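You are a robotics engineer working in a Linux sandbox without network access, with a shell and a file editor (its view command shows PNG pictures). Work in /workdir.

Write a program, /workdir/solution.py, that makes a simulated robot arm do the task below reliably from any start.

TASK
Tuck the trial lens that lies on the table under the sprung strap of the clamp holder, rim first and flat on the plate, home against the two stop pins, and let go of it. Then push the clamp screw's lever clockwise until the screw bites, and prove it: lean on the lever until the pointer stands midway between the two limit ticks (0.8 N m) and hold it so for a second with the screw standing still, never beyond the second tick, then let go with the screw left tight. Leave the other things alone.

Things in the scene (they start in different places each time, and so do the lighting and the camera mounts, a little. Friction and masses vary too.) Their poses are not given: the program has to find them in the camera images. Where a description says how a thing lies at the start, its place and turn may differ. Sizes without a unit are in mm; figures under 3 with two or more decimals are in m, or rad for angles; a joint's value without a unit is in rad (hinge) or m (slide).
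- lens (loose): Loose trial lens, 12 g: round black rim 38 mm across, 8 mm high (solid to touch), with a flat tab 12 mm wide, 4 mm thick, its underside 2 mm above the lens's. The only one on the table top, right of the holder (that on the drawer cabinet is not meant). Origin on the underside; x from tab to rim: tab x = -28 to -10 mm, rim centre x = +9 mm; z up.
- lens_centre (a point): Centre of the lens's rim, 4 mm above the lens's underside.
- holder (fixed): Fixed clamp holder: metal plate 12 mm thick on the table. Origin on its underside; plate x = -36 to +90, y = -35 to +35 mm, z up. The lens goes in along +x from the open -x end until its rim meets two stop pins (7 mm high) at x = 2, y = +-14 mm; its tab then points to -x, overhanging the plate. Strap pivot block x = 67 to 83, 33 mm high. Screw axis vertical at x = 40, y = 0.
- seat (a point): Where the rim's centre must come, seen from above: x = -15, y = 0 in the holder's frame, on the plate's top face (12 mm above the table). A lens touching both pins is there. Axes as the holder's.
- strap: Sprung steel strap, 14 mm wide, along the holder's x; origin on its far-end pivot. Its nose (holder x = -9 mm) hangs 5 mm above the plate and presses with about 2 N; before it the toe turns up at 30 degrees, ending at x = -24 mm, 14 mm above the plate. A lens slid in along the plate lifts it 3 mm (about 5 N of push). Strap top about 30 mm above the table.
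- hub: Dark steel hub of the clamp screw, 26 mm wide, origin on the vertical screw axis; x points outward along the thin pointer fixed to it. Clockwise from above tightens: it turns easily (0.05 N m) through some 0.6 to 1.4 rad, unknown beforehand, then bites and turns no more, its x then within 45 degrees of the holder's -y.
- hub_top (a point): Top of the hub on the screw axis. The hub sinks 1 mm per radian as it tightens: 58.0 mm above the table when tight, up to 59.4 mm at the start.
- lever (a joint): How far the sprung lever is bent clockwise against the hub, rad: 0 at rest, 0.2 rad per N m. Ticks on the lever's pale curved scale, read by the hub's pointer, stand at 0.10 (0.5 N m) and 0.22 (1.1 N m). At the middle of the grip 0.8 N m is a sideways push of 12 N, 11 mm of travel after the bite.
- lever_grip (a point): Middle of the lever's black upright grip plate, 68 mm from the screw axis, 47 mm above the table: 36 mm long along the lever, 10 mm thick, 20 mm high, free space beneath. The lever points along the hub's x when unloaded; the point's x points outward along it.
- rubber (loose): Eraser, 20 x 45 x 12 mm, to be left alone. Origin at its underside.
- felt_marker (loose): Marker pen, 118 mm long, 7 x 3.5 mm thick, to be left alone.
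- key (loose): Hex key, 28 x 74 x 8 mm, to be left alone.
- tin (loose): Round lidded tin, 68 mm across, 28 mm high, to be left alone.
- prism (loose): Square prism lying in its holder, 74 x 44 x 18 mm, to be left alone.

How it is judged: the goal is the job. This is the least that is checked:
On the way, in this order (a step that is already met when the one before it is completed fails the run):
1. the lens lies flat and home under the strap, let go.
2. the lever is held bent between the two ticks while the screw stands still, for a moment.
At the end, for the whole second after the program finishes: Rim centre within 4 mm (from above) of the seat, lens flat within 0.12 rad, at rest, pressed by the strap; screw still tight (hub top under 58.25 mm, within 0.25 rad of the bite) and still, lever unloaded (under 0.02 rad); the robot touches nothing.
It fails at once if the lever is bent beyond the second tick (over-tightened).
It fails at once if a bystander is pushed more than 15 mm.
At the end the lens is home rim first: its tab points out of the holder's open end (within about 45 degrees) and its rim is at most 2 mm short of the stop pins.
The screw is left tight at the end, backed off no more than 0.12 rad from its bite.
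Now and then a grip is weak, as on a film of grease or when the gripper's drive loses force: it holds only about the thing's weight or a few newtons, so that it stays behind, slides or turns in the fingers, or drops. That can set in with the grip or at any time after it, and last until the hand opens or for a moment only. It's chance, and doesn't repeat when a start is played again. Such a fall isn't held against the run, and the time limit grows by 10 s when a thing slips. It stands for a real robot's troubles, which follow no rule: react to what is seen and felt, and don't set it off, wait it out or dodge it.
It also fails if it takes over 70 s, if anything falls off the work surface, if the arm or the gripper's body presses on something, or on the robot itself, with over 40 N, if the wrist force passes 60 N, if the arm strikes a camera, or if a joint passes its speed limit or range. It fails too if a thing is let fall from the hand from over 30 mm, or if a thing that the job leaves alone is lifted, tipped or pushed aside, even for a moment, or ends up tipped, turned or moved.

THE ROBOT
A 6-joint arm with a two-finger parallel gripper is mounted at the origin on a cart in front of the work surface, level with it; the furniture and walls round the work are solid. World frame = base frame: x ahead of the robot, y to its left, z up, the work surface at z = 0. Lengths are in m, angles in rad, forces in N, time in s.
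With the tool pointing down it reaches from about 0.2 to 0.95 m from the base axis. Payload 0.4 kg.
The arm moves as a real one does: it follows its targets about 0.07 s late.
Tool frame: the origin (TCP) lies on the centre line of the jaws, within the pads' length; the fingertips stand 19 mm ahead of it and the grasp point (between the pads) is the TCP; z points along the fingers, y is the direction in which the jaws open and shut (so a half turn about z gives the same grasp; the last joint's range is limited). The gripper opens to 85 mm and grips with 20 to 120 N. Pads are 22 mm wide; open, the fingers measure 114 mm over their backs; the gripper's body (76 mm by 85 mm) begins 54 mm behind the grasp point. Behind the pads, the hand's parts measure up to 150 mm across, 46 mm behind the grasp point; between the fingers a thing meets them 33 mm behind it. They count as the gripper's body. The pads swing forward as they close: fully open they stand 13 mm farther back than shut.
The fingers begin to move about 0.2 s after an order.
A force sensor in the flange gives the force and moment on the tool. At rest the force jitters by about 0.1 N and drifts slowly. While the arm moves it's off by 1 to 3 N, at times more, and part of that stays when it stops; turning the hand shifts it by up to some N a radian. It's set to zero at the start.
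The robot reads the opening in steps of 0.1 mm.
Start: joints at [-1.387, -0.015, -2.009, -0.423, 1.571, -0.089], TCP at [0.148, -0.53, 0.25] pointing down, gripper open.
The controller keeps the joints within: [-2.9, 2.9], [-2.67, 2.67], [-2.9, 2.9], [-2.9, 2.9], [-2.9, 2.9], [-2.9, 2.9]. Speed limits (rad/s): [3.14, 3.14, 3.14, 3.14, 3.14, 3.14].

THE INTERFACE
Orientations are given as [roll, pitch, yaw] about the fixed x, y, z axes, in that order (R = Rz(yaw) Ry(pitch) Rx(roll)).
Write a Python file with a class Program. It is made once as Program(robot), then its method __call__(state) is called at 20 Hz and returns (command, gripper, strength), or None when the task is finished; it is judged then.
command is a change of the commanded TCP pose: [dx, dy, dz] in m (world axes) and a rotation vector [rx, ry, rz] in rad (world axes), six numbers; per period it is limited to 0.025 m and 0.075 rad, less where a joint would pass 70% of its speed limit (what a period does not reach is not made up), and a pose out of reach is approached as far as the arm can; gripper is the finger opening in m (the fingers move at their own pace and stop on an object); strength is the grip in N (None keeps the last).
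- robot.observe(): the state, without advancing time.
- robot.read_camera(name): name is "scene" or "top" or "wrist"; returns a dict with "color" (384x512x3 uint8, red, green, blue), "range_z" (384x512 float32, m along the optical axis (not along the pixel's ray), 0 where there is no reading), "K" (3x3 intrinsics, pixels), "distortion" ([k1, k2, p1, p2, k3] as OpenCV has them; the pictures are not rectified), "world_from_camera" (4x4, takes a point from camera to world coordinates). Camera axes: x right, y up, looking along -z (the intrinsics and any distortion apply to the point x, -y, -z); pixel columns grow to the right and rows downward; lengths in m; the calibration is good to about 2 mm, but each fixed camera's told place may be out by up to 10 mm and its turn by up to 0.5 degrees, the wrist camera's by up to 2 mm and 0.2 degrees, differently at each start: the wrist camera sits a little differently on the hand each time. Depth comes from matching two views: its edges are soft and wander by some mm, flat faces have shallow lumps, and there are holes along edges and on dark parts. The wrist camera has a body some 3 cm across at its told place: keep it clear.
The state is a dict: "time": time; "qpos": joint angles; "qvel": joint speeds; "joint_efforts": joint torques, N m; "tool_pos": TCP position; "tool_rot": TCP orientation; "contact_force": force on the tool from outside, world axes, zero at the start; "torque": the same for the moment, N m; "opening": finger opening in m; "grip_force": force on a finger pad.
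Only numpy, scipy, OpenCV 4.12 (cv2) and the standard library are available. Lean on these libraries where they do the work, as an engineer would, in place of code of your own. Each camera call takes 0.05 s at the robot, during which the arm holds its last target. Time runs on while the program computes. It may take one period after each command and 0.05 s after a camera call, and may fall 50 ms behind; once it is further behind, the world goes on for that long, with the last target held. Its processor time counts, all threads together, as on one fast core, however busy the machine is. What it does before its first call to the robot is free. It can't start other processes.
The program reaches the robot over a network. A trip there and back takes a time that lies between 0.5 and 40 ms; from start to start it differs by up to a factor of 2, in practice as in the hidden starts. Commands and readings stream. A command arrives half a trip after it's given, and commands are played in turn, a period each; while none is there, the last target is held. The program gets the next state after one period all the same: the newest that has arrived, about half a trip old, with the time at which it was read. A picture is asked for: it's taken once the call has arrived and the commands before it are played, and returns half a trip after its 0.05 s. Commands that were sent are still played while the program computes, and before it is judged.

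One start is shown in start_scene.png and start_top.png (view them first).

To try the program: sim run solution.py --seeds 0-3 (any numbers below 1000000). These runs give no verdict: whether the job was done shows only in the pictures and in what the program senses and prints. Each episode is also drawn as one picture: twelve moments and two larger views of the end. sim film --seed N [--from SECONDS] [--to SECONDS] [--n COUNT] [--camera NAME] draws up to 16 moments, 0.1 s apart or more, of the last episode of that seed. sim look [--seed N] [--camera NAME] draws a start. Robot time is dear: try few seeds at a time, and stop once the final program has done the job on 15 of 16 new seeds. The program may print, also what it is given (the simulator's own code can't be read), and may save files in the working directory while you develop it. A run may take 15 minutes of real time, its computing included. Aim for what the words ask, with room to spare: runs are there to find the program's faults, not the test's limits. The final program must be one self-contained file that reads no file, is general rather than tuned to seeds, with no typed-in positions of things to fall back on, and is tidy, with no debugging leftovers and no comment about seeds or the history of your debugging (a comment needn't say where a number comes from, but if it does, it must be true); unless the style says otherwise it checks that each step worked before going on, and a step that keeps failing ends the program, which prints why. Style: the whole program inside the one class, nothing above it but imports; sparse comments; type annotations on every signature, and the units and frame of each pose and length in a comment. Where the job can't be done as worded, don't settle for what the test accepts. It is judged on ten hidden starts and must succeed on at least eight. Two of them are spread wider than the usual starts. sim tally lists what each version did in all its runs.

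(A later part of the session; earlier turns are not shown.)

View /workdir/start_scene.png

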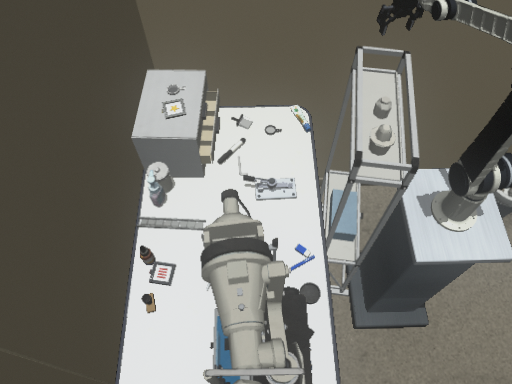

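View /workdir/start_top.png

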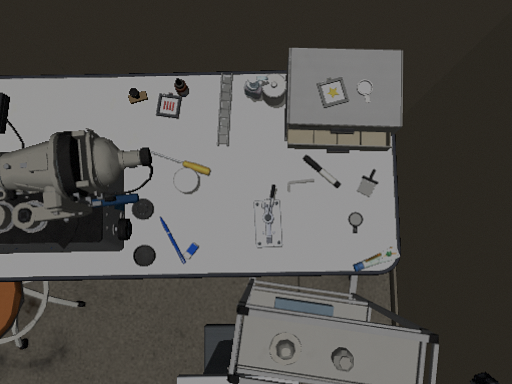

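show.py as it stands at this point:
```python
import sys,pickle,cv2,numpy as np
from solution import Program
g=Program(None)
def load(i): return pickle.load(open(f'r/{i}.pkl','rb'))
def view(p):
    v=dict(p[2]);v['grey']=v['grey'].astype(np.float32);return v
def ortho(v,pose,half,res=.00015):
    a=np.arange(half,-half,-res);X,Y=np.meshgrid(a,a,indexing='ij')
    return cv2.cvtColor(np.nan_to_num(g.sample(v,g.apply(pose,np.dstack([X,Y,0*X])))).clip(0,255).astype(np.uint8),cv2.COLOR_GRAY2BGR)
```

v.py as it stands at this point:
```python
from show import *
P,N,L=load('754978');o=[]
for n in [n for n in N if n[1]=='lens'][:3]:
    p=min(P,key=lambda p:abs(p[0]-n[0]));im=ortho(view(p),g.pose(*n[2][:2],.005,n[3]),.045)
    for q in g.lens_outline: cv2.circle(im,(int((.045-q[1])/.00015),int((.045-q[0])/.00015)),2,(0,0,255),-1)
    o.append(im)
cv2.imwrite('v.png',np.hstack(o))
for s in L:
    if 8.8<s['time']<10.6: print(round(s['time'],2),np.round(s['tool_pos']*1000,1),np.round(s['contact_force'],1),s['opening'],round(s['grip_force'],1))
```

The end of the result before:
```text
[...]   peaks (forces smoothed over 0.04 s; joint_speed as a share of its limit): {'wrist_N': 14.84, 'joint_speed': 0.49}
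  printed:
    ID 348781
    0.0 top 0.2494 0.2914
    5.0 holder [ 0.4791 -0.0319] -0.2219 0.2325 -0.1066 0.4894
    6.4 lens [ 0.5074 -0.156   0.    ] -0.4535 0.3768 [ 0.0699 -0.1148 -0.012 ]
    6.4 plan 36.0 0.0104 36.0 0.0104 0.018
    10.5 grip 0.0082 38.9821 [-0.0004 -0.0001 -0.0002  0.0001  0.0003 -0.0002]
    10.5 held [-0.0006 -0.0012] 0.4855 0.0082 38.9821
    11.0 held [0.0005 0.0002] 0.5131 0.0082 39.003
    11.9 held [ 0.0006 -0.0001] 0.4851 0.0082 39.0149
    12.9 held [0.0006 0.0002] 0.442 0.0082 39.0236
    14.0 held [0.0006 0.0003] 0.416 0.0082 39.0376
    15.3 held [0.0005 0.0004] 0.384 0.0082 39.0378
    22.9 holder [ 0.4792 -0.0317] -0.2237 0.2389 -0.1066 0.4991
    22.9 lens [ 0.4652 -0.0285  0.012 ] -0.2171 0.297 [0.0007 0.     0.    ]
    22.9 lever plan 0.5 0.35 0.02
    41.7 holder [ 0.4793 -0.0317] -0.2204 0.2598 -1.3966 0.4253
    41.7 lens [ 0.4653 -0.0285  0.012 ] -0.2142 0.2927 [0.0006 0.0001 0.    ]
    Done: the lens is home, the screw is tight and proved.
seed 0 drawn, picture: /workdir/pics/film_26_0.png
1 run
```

```bash
cd /workdir; cat > v.py <<'E'
from show import *
np.set_printoptions(suppress=True,linewidth=200)
P,N,L=load(sys.argv[1]);o=[]
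for k,n in enumerate(N):
    if n[1]=='push': print(round(n[0],2),round(n[2]*1000,1),np.round(n[3],1),n[4])
    if n[1] in('turn','back','lean','hold','free') and (k%2==0): print(round(n[0],2),n[1],round(n[2],3),round(n[3],3),np.round(n[4],2),np.round(n[5]*1000,1))
ims=[cv2.cvtColor(p[2]['grey'],cv2.COLOR_GRAY2BGR) for p in P[-6:]]
o=[ortho(view(p),p[4]@g.pose(.04,0,.052,P[-1][5]-g.yaw(p[4]))@g.pose(.035),.0384) for p in P[-4:-1]]
cv2.imwrite('v.png',np.vstack([np.hstack(ims[:3]),np.hstack(ims[3:]),np.hstack([x[:512,:512] for x in o])]))
E
python3 v.py 348781
```

View /workdir/v.png

```text
15.62 25.2 [ 0.4  0.3 -0.1] 0.00825
15.68 25.2 [0.5 0.  0. ] 0.00825
15.72 25.0 [ 0.3  0.2 -0. ] 0.00825
15.78 24.2 [ 0.1  0.5 -0.4] 0.00825
15.82 23.4 [-0.1  0.4 -0.3] 0.00825
15.88 22.7 [-0.3  0.4  0. ] 0.00825
15.93 22.2 [-0.3  1.  -0.5] 0.00825
15.97 21.7 [-0.5  1.1 -0.2] 0.00825
16.02 21.2 [-0.1  0.4  0.1] 0.00825
16.07 20.6 [-0.2  0.8  0.2] 0.00825
16.12 20.0 [-0.2  0.9 -0.2] 0.00825
16.18 19.4 [-0.4  0.7  0. ] 0.00825
16.23 18.9 [-0.1  0.7 -0.1] 0.00825
16.27 18.4 [-0.7  0.6  0.3] 0.00825
16.32 18.2 [-1.9  0.6  0.4] 0.00825
16.38 18.1 [-3.   0.2  0.3] 0.00825
16.43 17.9 [-3.7  0.4  0.6] 0.00825
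16.48 17.4 [-3.4  0.9  1. ] 0.00825
16.52 16.6 [-3.2  1.   0.5] 0.00825
16.57 15.8 [-3.3  0.7  0.1] 0.00825
16.62 15.1 [-3.5  0.9 -0.1] 0.00825
16.68 14.5 [-4.2  1.   0.3] 0.00825
16.73 13.9 [-3.7  1.3 -0.6] 0.00825
16.77 12.5 [-3.2  0.7 -0.1] 0.00825
16.82 11.2 [-0.9  1.  -0.1] 0.00825
16.88 10.3 [-0.9  0.7 -0.1] 0.00825
16.93 9.7 [-0.8  0.4 -0.4] 0.00825
16.98 9.3 [-1.4  0.2 -0.4] 0.00825
17.02 8.8 [-1.4  0.3  0.1] 0.00825
17.07 8.3 [-1.2  0.6  0.2] 0.00825
17.12 7.8 [-1.4  0.6  0.5] 0.00825
17.18 7.3 [-1.5  0.6 -0. ] 0.00825
17.23 6.7 [-1.3  0.3 -0.4] 0.00825
17.27 6.2 [-1.2  0.4 -0.4] 0.00825
17.32 5.6 [-1.6  0.4 -0.7] 0.00825
17.38 5.0 [-1.3  0.1 -0.8] 0.00825
17.43 4.5 [-1.5  0.1 -0.8] 0.00825
17.48 3.9 [-1.4  0.3 -1. ] 0.00825
17.52 3.4 [-1.5  0.1 -1.2] 0.00825
17.57 3.1 [-1.7 -0.1 -1.3] 0.00825
17.62 2.8 [-1.7 -0.  -1.5] 0.00825
17.68 2.6 [-1.9 -0.1 -1.4] 0.00825
17.73 2.4 [-2.1  0.1 -1.3] 0.00825
17.77 2.1 [-1.9  0.4 -1.2] 0.00825
17.82 1.9 [-1.6  0.3 -1. ] 0.00825
17.88 1.6 [-1.8  0.5 -1.3] 0.00825
17.93 1.4 [-1.7  0.6 -1.1] 0.00825
17.98 1.1 [-1.9  0.6 -0.7] 0.00825
18.02 0.9 [-1.4  0.5 -0.7] 0.00825
18.07 0.6 [-1.3  0.8 -0.6] 0.00825
18.12 0.4 [-1.4  0.7 -0.8] 0.00825
18.18 0.2 [-1.6  0.7 -1. ] 0.00825
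18.23 0.1 [-2.1  0.2 -0.8] 0.00825
18.27 0.1 [-2.4  0.5 -0.8] 0.00825
18.32 -0.1 [-2.   0.3 -0.3] 0.00825
18.38 -0.4 [-2.8  0.1 -0.2] 0.00825
18.43 -0.4 [-3.4 -0.2 -0.1] 0.00825
18.48 -0.4 [-3.5 -0.4 -0.2] 0.00825
18.52 -0.5 [-4.3 -0.7  0.3] 0.00825
18.57 -0.5 [-5.4 -0.6  1.3] 0.00825
18.62 -0.6 [-6.3 -0.5  1.4] 0.00825
18.68 -0.6 [-6.8 -0.5  2.7] 0.00825
18.73 -0.6 [-7.8 -0.5  3.4] 0.00825
18.77 -0.7 [-8.2 -0.4  4. ] 0.00825
18.82 -0.7 [-8.8 -0.3  4.7] 0.00825
18.88 -0.7 [-9.4 -0.4  5.4] 0.00825
18.93 -0.7 [-9.9 -0.6  6.3] 0.00825
18.98 -0.7 [-10.8  -0.8   6.8] 0.00825
19.02 -0.8 [-10.6  -0.6   6.5] 0.00825
19.07 -0.8 [-11.2  -0.7   7.3] 0.00825
26.06 turn 0.03 -0.034 [-0.05 -0.13  0.3   0.01 -0.   -0.02] [589.1 -22.6  57.9]
26.16 turn 0.004 -0.052 [ 0.31 -0.39 -0.31 -0.01 -0.    0.  ] [589.1 -22.7  57.9]
26.26 turn -0.022 0.041 [ 0.05  0.43 -0.43  0.04 -0.   -0.01] [589.  -22.9  57.3]
26.36 turn -0.048 -0.049 [-0.04 -0.42 -1.05 -0.01  0.    0.  ] [589.3 -25.3  57.2]
26.46 turn -0.074 0.018 [-0.03  0.08 -0.83 -0.01 -0.01  0.01] [590.  -27.8  57.6]
26.56 turn -0.1 0.064 [-0.33  0.7  -1.07  0.06  0.06 -0.03] [590.6 -29.1  57.7]
26.66 turn -0.126 0.191 [-0.77  1.94 -0.9   0.15  0.08 -0.06] [590.8 -30.7  57.7]
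26.76 turn -0.152 0.015 [-0.48  0.65 -1.76  0.13  0.06 -0.07] [591.2 -32.7  57.8]
26.86 turn -0.178 0.092 [-1.09  1.05 -1.27  0.15  0.06 -0.04] [591.5 -34.5  57.9]
26.96 turn -0.204 0.101 [-0.64  1.23 -1.03  0.16  0.06 -0.05] [591.8 -36.4  58. ]
27.06 turn -0.23 0.11 [ 0.04  1.45 -1.4   0.17  0.05 -0.08] [592.  -38.2  58.1]
27.16 turn -0.256 0.067 [-0.12  1.14 -1.2   0.18  0.03 -0.08] [592.1 -40.   58.1]
27.26 turn -0.282 0.156 [ 0.39  1.83 -1.52  0.18  0.03 -0.08] [592.2 -41.7  58.2]
27.36 turn -0.308 0.139 [-0.11  1.56 -1.56  0.16  0.04 -0.06] [592.2 -43.5  58.2]
27.46 turn -0.334 0.137 [-0.06  1.61 -0.8   0.17  0.06 -0.07] [592.1 -45.2  58.2]
27.56 turn -0.36 0.135 [-0.09  1.63 -0.97  0.18  0.05 -0.07] [592.  -46.9  58.2]
27.66 turn -0.386 0.188 [-0.19  1.99 -1.01  0.18  0.06 -0.07] [591.9 -48.7  58.2]
27.76 turn -0.412 0.141 [-0.31  1.74 -1.01  0.16  0.05 -0.08] [591.7 -50.4  58.2]
27.86 turn -0.438 0.099 [-0.41  1.46 -0.96  0.17  0.04 -0.08] [591.6 -52.2  58.2]
27.96 turn -0.464 0.103 [-0.33  1.34 -1.17  0.17  0.05 -0.06] [591.4 -53.9  58.2]
28.06 turn -0.49 0.11 [ 0.19  1.36 -0.6   0.17  0.02 -0.07] [591.2 -55.7  58.2]
28.16 turn -0.516 0.153 [ 0.25  1.67 -1.19  0.16  0.01 -0.07] [591.  -57.5  58.2]
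28.26 turn -0.542 0.13 [-0.62  1.72 -1.38  0.17  0.02 -0.07] [590.8 -59.3  58.2]
28.36 turn -0.568 0.147 [ 0.32  1.65 -0.11  0.17  0.02 -0.07] [590.4 -61.1  58. ]
28.46 turn -0.594 0.123 [ 0.31  1.37 -0.68  0.16 -0.02 -0.06] [589.6 -62.8  57.7]
28.56 turn -0.62 0.062 [ 0.54  0.97 -0.73  0.16 -0.02 -0.08] [588.7 -64.4  57.7]
28.66 turn -0.646 0.151 [ 1.07  1.69 -0.41  0.22 -0.01 -0.1 ] [587.8 -66.   57.7]
28.76 turn -0.672 0.189 [ 0.55  2.16 -0.69  0.22 -0.02 -0.1 ] [587.  -67.7  57.7]
28.86 turn -0.698 0.181 [ 0.15  2.07 -1.15  0.2  -0.03 -0.08] [586.2 -69.4  57.8]
28.96 turn -0.724 0.156 [ 0.45  1.9  -0.8   0.21 -0.04 -0.1 ] [585.5 -71.1  57.9]
29.06 turn -0.75 0.145 [ 0.44  1.87 -0.9   0.19 -0.05 -0.1 ] [584.7 -72.8  58. ]
29.16 turn -0.776 0.071 [ 1.1   0.84 -0.81  0.18 -0.05 -0.08] [583.9 -74.5  58.1]
29.26 turn -0.802 0.091 [ 0.33  1.4  -1.24  0.2  -0.05 -0.09] [583.  -76.2  58.2]
29.36 turn -0.828 0.089 [ 0.51  1.26 -0.86  0.2  -0.07 -0.08] [582.  -77.8  58.2]
29.46 turn -0.854 0.133 [ 0.45  1.78 -1.24  0.19 -0.07 -0.1 ] [581.  -79.4  58.2]
29.56 turn -0.88 0.153 [ 0.3   1.91 -1.49  0.2  -0.04 -0.09] [580.  -81.   58.2]
29.66 turn -0.906 0.133 [ 0.9   1.43 -1.68  0.19 -0.07 -0.08] [578.8 -82.5  58.2]
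29.76 turn -0.932 0.198 [ 0.74  2.29 -0.78  0.19 -0.08 -0.1 ] [577.7 -84.   58.2]
29.86 turn -0.958 0.202 [ 0.99  2.14 -1.01  0.19 -0.07 -0.09] [576.4 -85.5  58.2]
29.96 turn -0.984 0.199 [ 0.87  2.13 -1.06  0.21 -0.06 -0.09] [575.2 -87.   58.2]
30.06 turn -1.01 0.111 [ 0.96  1.24 -0.77  0.18 -0.08 -0.08] [573.8 -88.4  58.2]
30.16 turn -1.036 0.154 [ 1.1   1.62 -0.65  0.21 -0.08 -0.09] [572.5 -89.8  58.2]
30.26 turn -1.062 0.197 [ 1.06  2.03 -1.05  0.18 -0.09 -0.09] [571.1 -91.2  58.2]
30.36 turn -1.088 0.118 [ 1.3   1.22 -1.55  0.19 -0.1  -0.09] [569.6 -92.5  58.2]
30.46 turn -1.114 0.114 [ 1.45  1.07 -1.12  0.16 -0.12 -0.09] [568.1 -93.8  58.2]
30.56 turn -1.14 0.068 [ 0.99  0.87 -0.78  0.17 -0.1  -0.08] [566.6 -95.1  58.2]
30.66 turn -1.166 0.098 [ 1.1   1.1  -0.75  0.17 -0.12 -0.09] [565.  -96.3  58.2]
30.76 turn -1.192 0.136 [ 0.74  1.68 -0.47  0.19 -0.1  -0.08] [563.4 -97.5  58.2]
30.86 turn -1.218 0.133 [ 0.99  1.53 -0.53  0.18 -0.12 -0.08] [561.8 -98.6  58.2]
30.96 turn -1.244 0.062 [ 0.66  0.97 -0.2   0.17 -0.12 -0.08] [560.1 -99.7  58.2]
31.06 turn -1.27 0.109 [ 1.21  1.11 -1.02  0.2  -0.14 -0.08] [ 558.4 -100.6   58.2]
31.16 turn -1.296 0.164 [ 1.46  1.68 -0.93  0.21 -0.17 -0.1 ] [ 556.9 -101.5   58.2]
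31.26 turn -1.322 0.182 [ 1.81  1.89 -1.58  0.2  -0.19 -0.12] [ 555.5 -102.3   58.2]
31.36 turn -1.348 0.149 [ 1.72  1.55 -1.1   0.22 -0.21 -0.11] [ 554.1 -103.1   58.2]
31.46 turn -1.374 0.148 [ 1.35  1.86 -0.77  0.23 -0.21 -0.12] [ 552.7 -103.9   58.2]
31.56 turn -1.4 0.13 [ 1.59  1.65 -0.93  0.26 -0.22 -0.13] [ 551.2 -104.6   58.2]
31.66 turn -1.426 0.182 [ 2.17  2.14 -1.14  0.3  -0.32 -0.16] [ 549.7 -105.3   58.2]
31.76 turn -1.452 0.269 [ 3.06  3.24 -1.48  0.44 -0.54 -0.23] [ 548.4 -105.6   58.3]
31.86 back -1.453 0.344 [ 4.61  3.74 -2.07  0.57 -0.81 -0.31] [ 547.1 -105.9   58.3]
31.96 back -1.429 0.373 [ 5.06  3.74 -2.52  0.62 -0.85 -0.32] [ 546.8 -106.    58.3]
32.06 back -1.405 0.331 [ 4.19  4.05 -2.54  0.59 -0.81 -0.32] [ 547.  -105.9   58.4]
32.16 back -1.381 0.237 [ 3.13  3.2  -2.21  0.48 -0.61 -0.27] [ 548.  -105.8   58.5]
32.26 back -1.357 0.144 [ 1.77  1.89 -1.72  0.27 -0.31 -0.15] [ 549.6 -105.8   58.6]
32.36 back -1.333 0.052 [ 0.3   0.7  -0.76  0.08 -0.04 -0.03] [ 551.2 -105.7   58.5]
32.46 back -1.309 0.002 [-0.35  0.42 -0.72 -0.01 -0.01 -0.01] [ 552.7 -105.1   58.3]
33.14 lean -1.303 0.0 [ 0.04  0.1   0.    0.01 -0.01 -0.01] [ 555.5 -102.3   58.1]
33.24 lean -1.315 0.026 [ 0.18  0.11  0.04 -0.01 -0.01  0.  ] [ 555.5 -102.3   58.1]
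33.34 lean -1.327 0.019 [ 0.21  0.09  0.2   0.   -0.01 -0.  ] [ 555.5 -102.3   58.1]
33.44 lean -1.339 0.055 [ 0.58  0.1   0.22  0.   -0.02  0.  ] [ 555.1 -102.6   57.8]
33.54 lean -1.351 0.045 [ 0.11  0.41 -0.33  0.02 -0.02 -0.  ] [ 553.8 -103.    57.4]
33.64 lean -1.363 0.111 [ 0.97  0.61 -0.67 -0.   -0.02 -0.01] [ 552.8 -103.6   57.6]
33.74 lean -1.375 0.088 [ 0.76  0.49 -1.08  0.02 -0.03 -0.01] [ 552.  -104.2   57.8]
33.84 lean -1.387 0.145 [ 1.63  0.77 -0.67  0.06 -0.12 -0.04] [ 551.2 -104.5   58. ]
33.94 lean -1.399 0.148 [ 1.73  1.08 -0.98  0.13 -0.24 -0.07] [ 550.6 -104.7   58.1]
34.04 lean -1.411 0.189 [ 2.55  1.35 -1.21  0.17 -0.35 -0.11] [ 549.9 -104.9   58.1]
34.14 lean -1.423 0.208 [ 2.96  1.77 -1.73  0.27 -0.48 -0.16] [ 549.3 -105.1   58.1]
34.24 lean -1.435 0.277 [ 3.5   2.47 -2.15  0.34 -0.61 -0.19] [ 548.6 -105.3   58.2]
34.34 lean -1.447 0.352 [ 4.49  3.18 -2.57  0.44 -0.72 -0.25] [ 547.9 -105.4   58.2]
34.44 lean -1.459 0.356 [ 4.8   3.37 -2.85  0.55 -0.85 -0.28] [ 547.2 -105.6   58.2]
34.54 lean -1.471 0.411 [ 5.08  4.58 -2.48  0.64 -0.96 -0.35] [ 546.6 -105.8   58.2]
34.64 lean -1.483 0.438 [ 5.82  4.56 -3.03  0.69 -1.07 -0.37] [ 546.  -105.9   58.2]
34.74 lean -1.495 0.491 [ 6.41  5.07 -2.89  0.73 -1.18 -0.4 ] [ 545.4 -106.    58.3]
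34.84 lean -1.507 0.504 [ 6.75  5.12 -3.7   0.76 -1.29 -0.42] [ 544.8 -106.1   58.3]
34.94 lean -1.519 0.528 [ 7.57  5.12 -4.52  0.78 -1.42 -0.45] [ 544.3 -106.1   58.4]
35.04 lean -1.531 0.597 [ 8.1   5.75 -4.72  0.83 -1.53 -0.47] [ 543.7 -106.2   58.4]
35.14 lean -1.543 0.618 [ 8.91  5.52 -5.3   0.86 -1.66 -0.49] [ 543.1 -106.3   58.5]
35.24 lean -1.553 0.603 [ 9.    5.62 -5.22  0.88 -1.78 -0.51] [ 542.6 -106.3   58.5]
35.34 lean -1.565 0.65 [ 9.48  5.93 -5.39  0.92 -1.87 -0.52] [ 542.  -106.4   58.5]
35.44 lean -1.574 0.629 [ 9.7   5.69 -6.29  0.92 -1.98 -0.54] [ 541.5 -106.4   58.6]
35.54 lean -1.583 0.659 [10.3   5.75 -6.33  0.95 -2.08 -0.56] [ 541.  -106.4   58.6]
35.64 lean -1.591 0.73 [11.04  6.06 -6.66  0.96 -2.17 -0.56] [ 540.6 -106.5   58.7]
35.74 lean -1.595 0.709 [10.83  6.12 -7.14  0.97 -2.24 -0.57] [ 540.2 -106.5   58.7]
35.84 lean -1.599 0.734 [10.98  6.37 -6.92  0.98 -2.28 -0.58] [ 540.  -106.5   58.7]
35.94 lean -1.603 0.711 [11.06  6.1  -6.94  0.99 -2.31 -0.58] [ 539.8 -106.5   58.8]
36.04 lean -1.608 0.746 [11.44  6.39 -6.69  0.99 -2.38 -0.6 ] [ 539.6 -106.5   58.8]
36.14 lean -1.61 0.772 [11.67  6.55 -7.04  1.02 -2.42 -0.6 ] [ 539.4 -106.5   58.8]
36.24 lean -1.611 0.78 [11.93  6.39 -6.97  1.03 -2.45 -0.6 ] [ 539.3 -106.5   58.8]
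36.34 lean -1.613 0.791 [12.09  6.55 -7.17  1.01 -2.46 -0.61] [ 539.2 -106.5   58.8]
36.52 hold -1.613 0.799 [12.    6.58 -7.18  1.01 -2.48 -0.6 ] [ 539.2 -106.5   58.8]
36.62 hold -1.613 0.777 [11.9   6.56 -7.38  1.02 -2.47 -0.61] [ 539.2 -106.5   58.8]
36.73 hold -1.613 0.779 [11.99  6.54 -7.28  1.02 -2.48 -0.62] [ 539.2 -106.5   58.8]
36.83 hold -1.613 0.803 [12.15  6.76 -7.16  1.01 -2.47 -0.62] [ 539.2 -106.5   58.8]
36.92 hold -1.613 0.788 [11.98  6.6  -7.21  1.02 -2.47 -0.61] [ 539.2 -106.5   58.8]
37.02 hold -1.613 0.811 [12.04  6.74 -7.21  1.02 -2.48 -0.6 ] [ 539.2 -106.5   58.8]
37.12 hold -1.613 0.806 [11.98  6.69 -7.18  1.02 -2.47 -0.6 ] [ 539.2 -106.5   58.8]
37.23 hold -1.613 0.785 [12.    6.57 -7.26  1.02 -2.47 -0.61] [ 539.2 -106.5   58.8]
37.33 hold -1.613 0.781 [12.07  6.39 -7.28  1.02 -2.49 -0.61] [ 539.2 -106.5   58.8]
37.42 hold -1.613 0.8 [12.11  6.6  -7.13  1.02 -2.48 -0.61] [ 539.2 -106.5   58.8]
37.52 hold -1.613 0.791 [11.99  6.51 -7.13  1.01 -2.47 -0.6 ] [ 539.2 -106.5   58.8]
37.62 hold -1.613 0.759 [11.9   6.35 -7.18  1.01 -2.48 -0.61] [ 539.2 -106.5   58.8]
37.73 hold -1.613 0.793 [12.07  6.46 -7.21  1.02 -2.47 -0.6 ] [ 539.2 -106.5   58.8]
37.83 hold -1.613 0.787 [12.08  6.55 -7.45  1.03 -2.47 -0.61] [ 539.2 -106.5   58.8]
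37.92 free -1.603 0.779 [12.1   6.36 -7.21  1.02 -2.47 -0.61] [ 539.2 -106.5   58.8]
38.02 free -1.583 0.776 [11.83  6.58 -7.11  1.02 -2.46 -0.61] [ 539.2 -106.5   58.8]
38.12 free -1.563 0.719 [11.52  6.61 -7.96  1.09 -2.48 -0.65] [ 539.5 -106.5   59. ]
38.23 free -1.543 0.668 [10.59  6.66 -7.82  1.11 -2.33 -0.64] [ 540.1 -106.5   58.9]
38.33 free -1.523 0.704 [10.39  6.47 -6.76  0.99 -2.07 -0.58] [ 541.1 -106.6   59. ]
38.42 free -1.503 0.588 [ 8.78  5.91 -5.84  0.94 -1.83 -0.54] [ 542.1 -106.6   59. ]
38.52 free -1.483 0.55 [ 7.77  5.83 -5.55  0.9  -1.64 -0.5 ] [ 543.1 -106.5   59. ]
38.62 free -1.463 0.439 [ 6.31  5.07 -5.42  0.8  -1.4  -0.44] [ 544.1 -106.5   59. ]
38.73 free -1.443 0.449 [ 5.69  5.17 -4.59  0.73 -1.21 -0.4 ] [ 545.  -106.4   58.9]
38.83 free -1.423 0.361 [ 4.61  4.37 -4.08  0.62 -1.02 -0.34] [ 546.  -106.3   58.9]
38.92 free -1.403 0.31 [ 4.12  3.3  -3.11  0.5  -0.82 -0.27] [ 547.  -106.2   58.9]
39.02 free -1.383 0.295 [ 3.13  3.29 -2.42  0.43 -0.59 -0.22] [ 548.1 -106.    58.8]
39.12 free -1.363 0.191 [ 1.12  2.86 -1.14  0.29 -0.29 -0.14] [ 549.7 -106.    58.8]
39.23 free -1.343 0.094 [-0.2   1.74 -0.53  0.11 -0.07 -0.04] [ 551.1 -105.8   58.6]
39.33 free -1.323 0.061 [-0.17  0.86 -0.78 -0.   -0.   -0.  ] [ 552.3 -105.3   58.3]
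```

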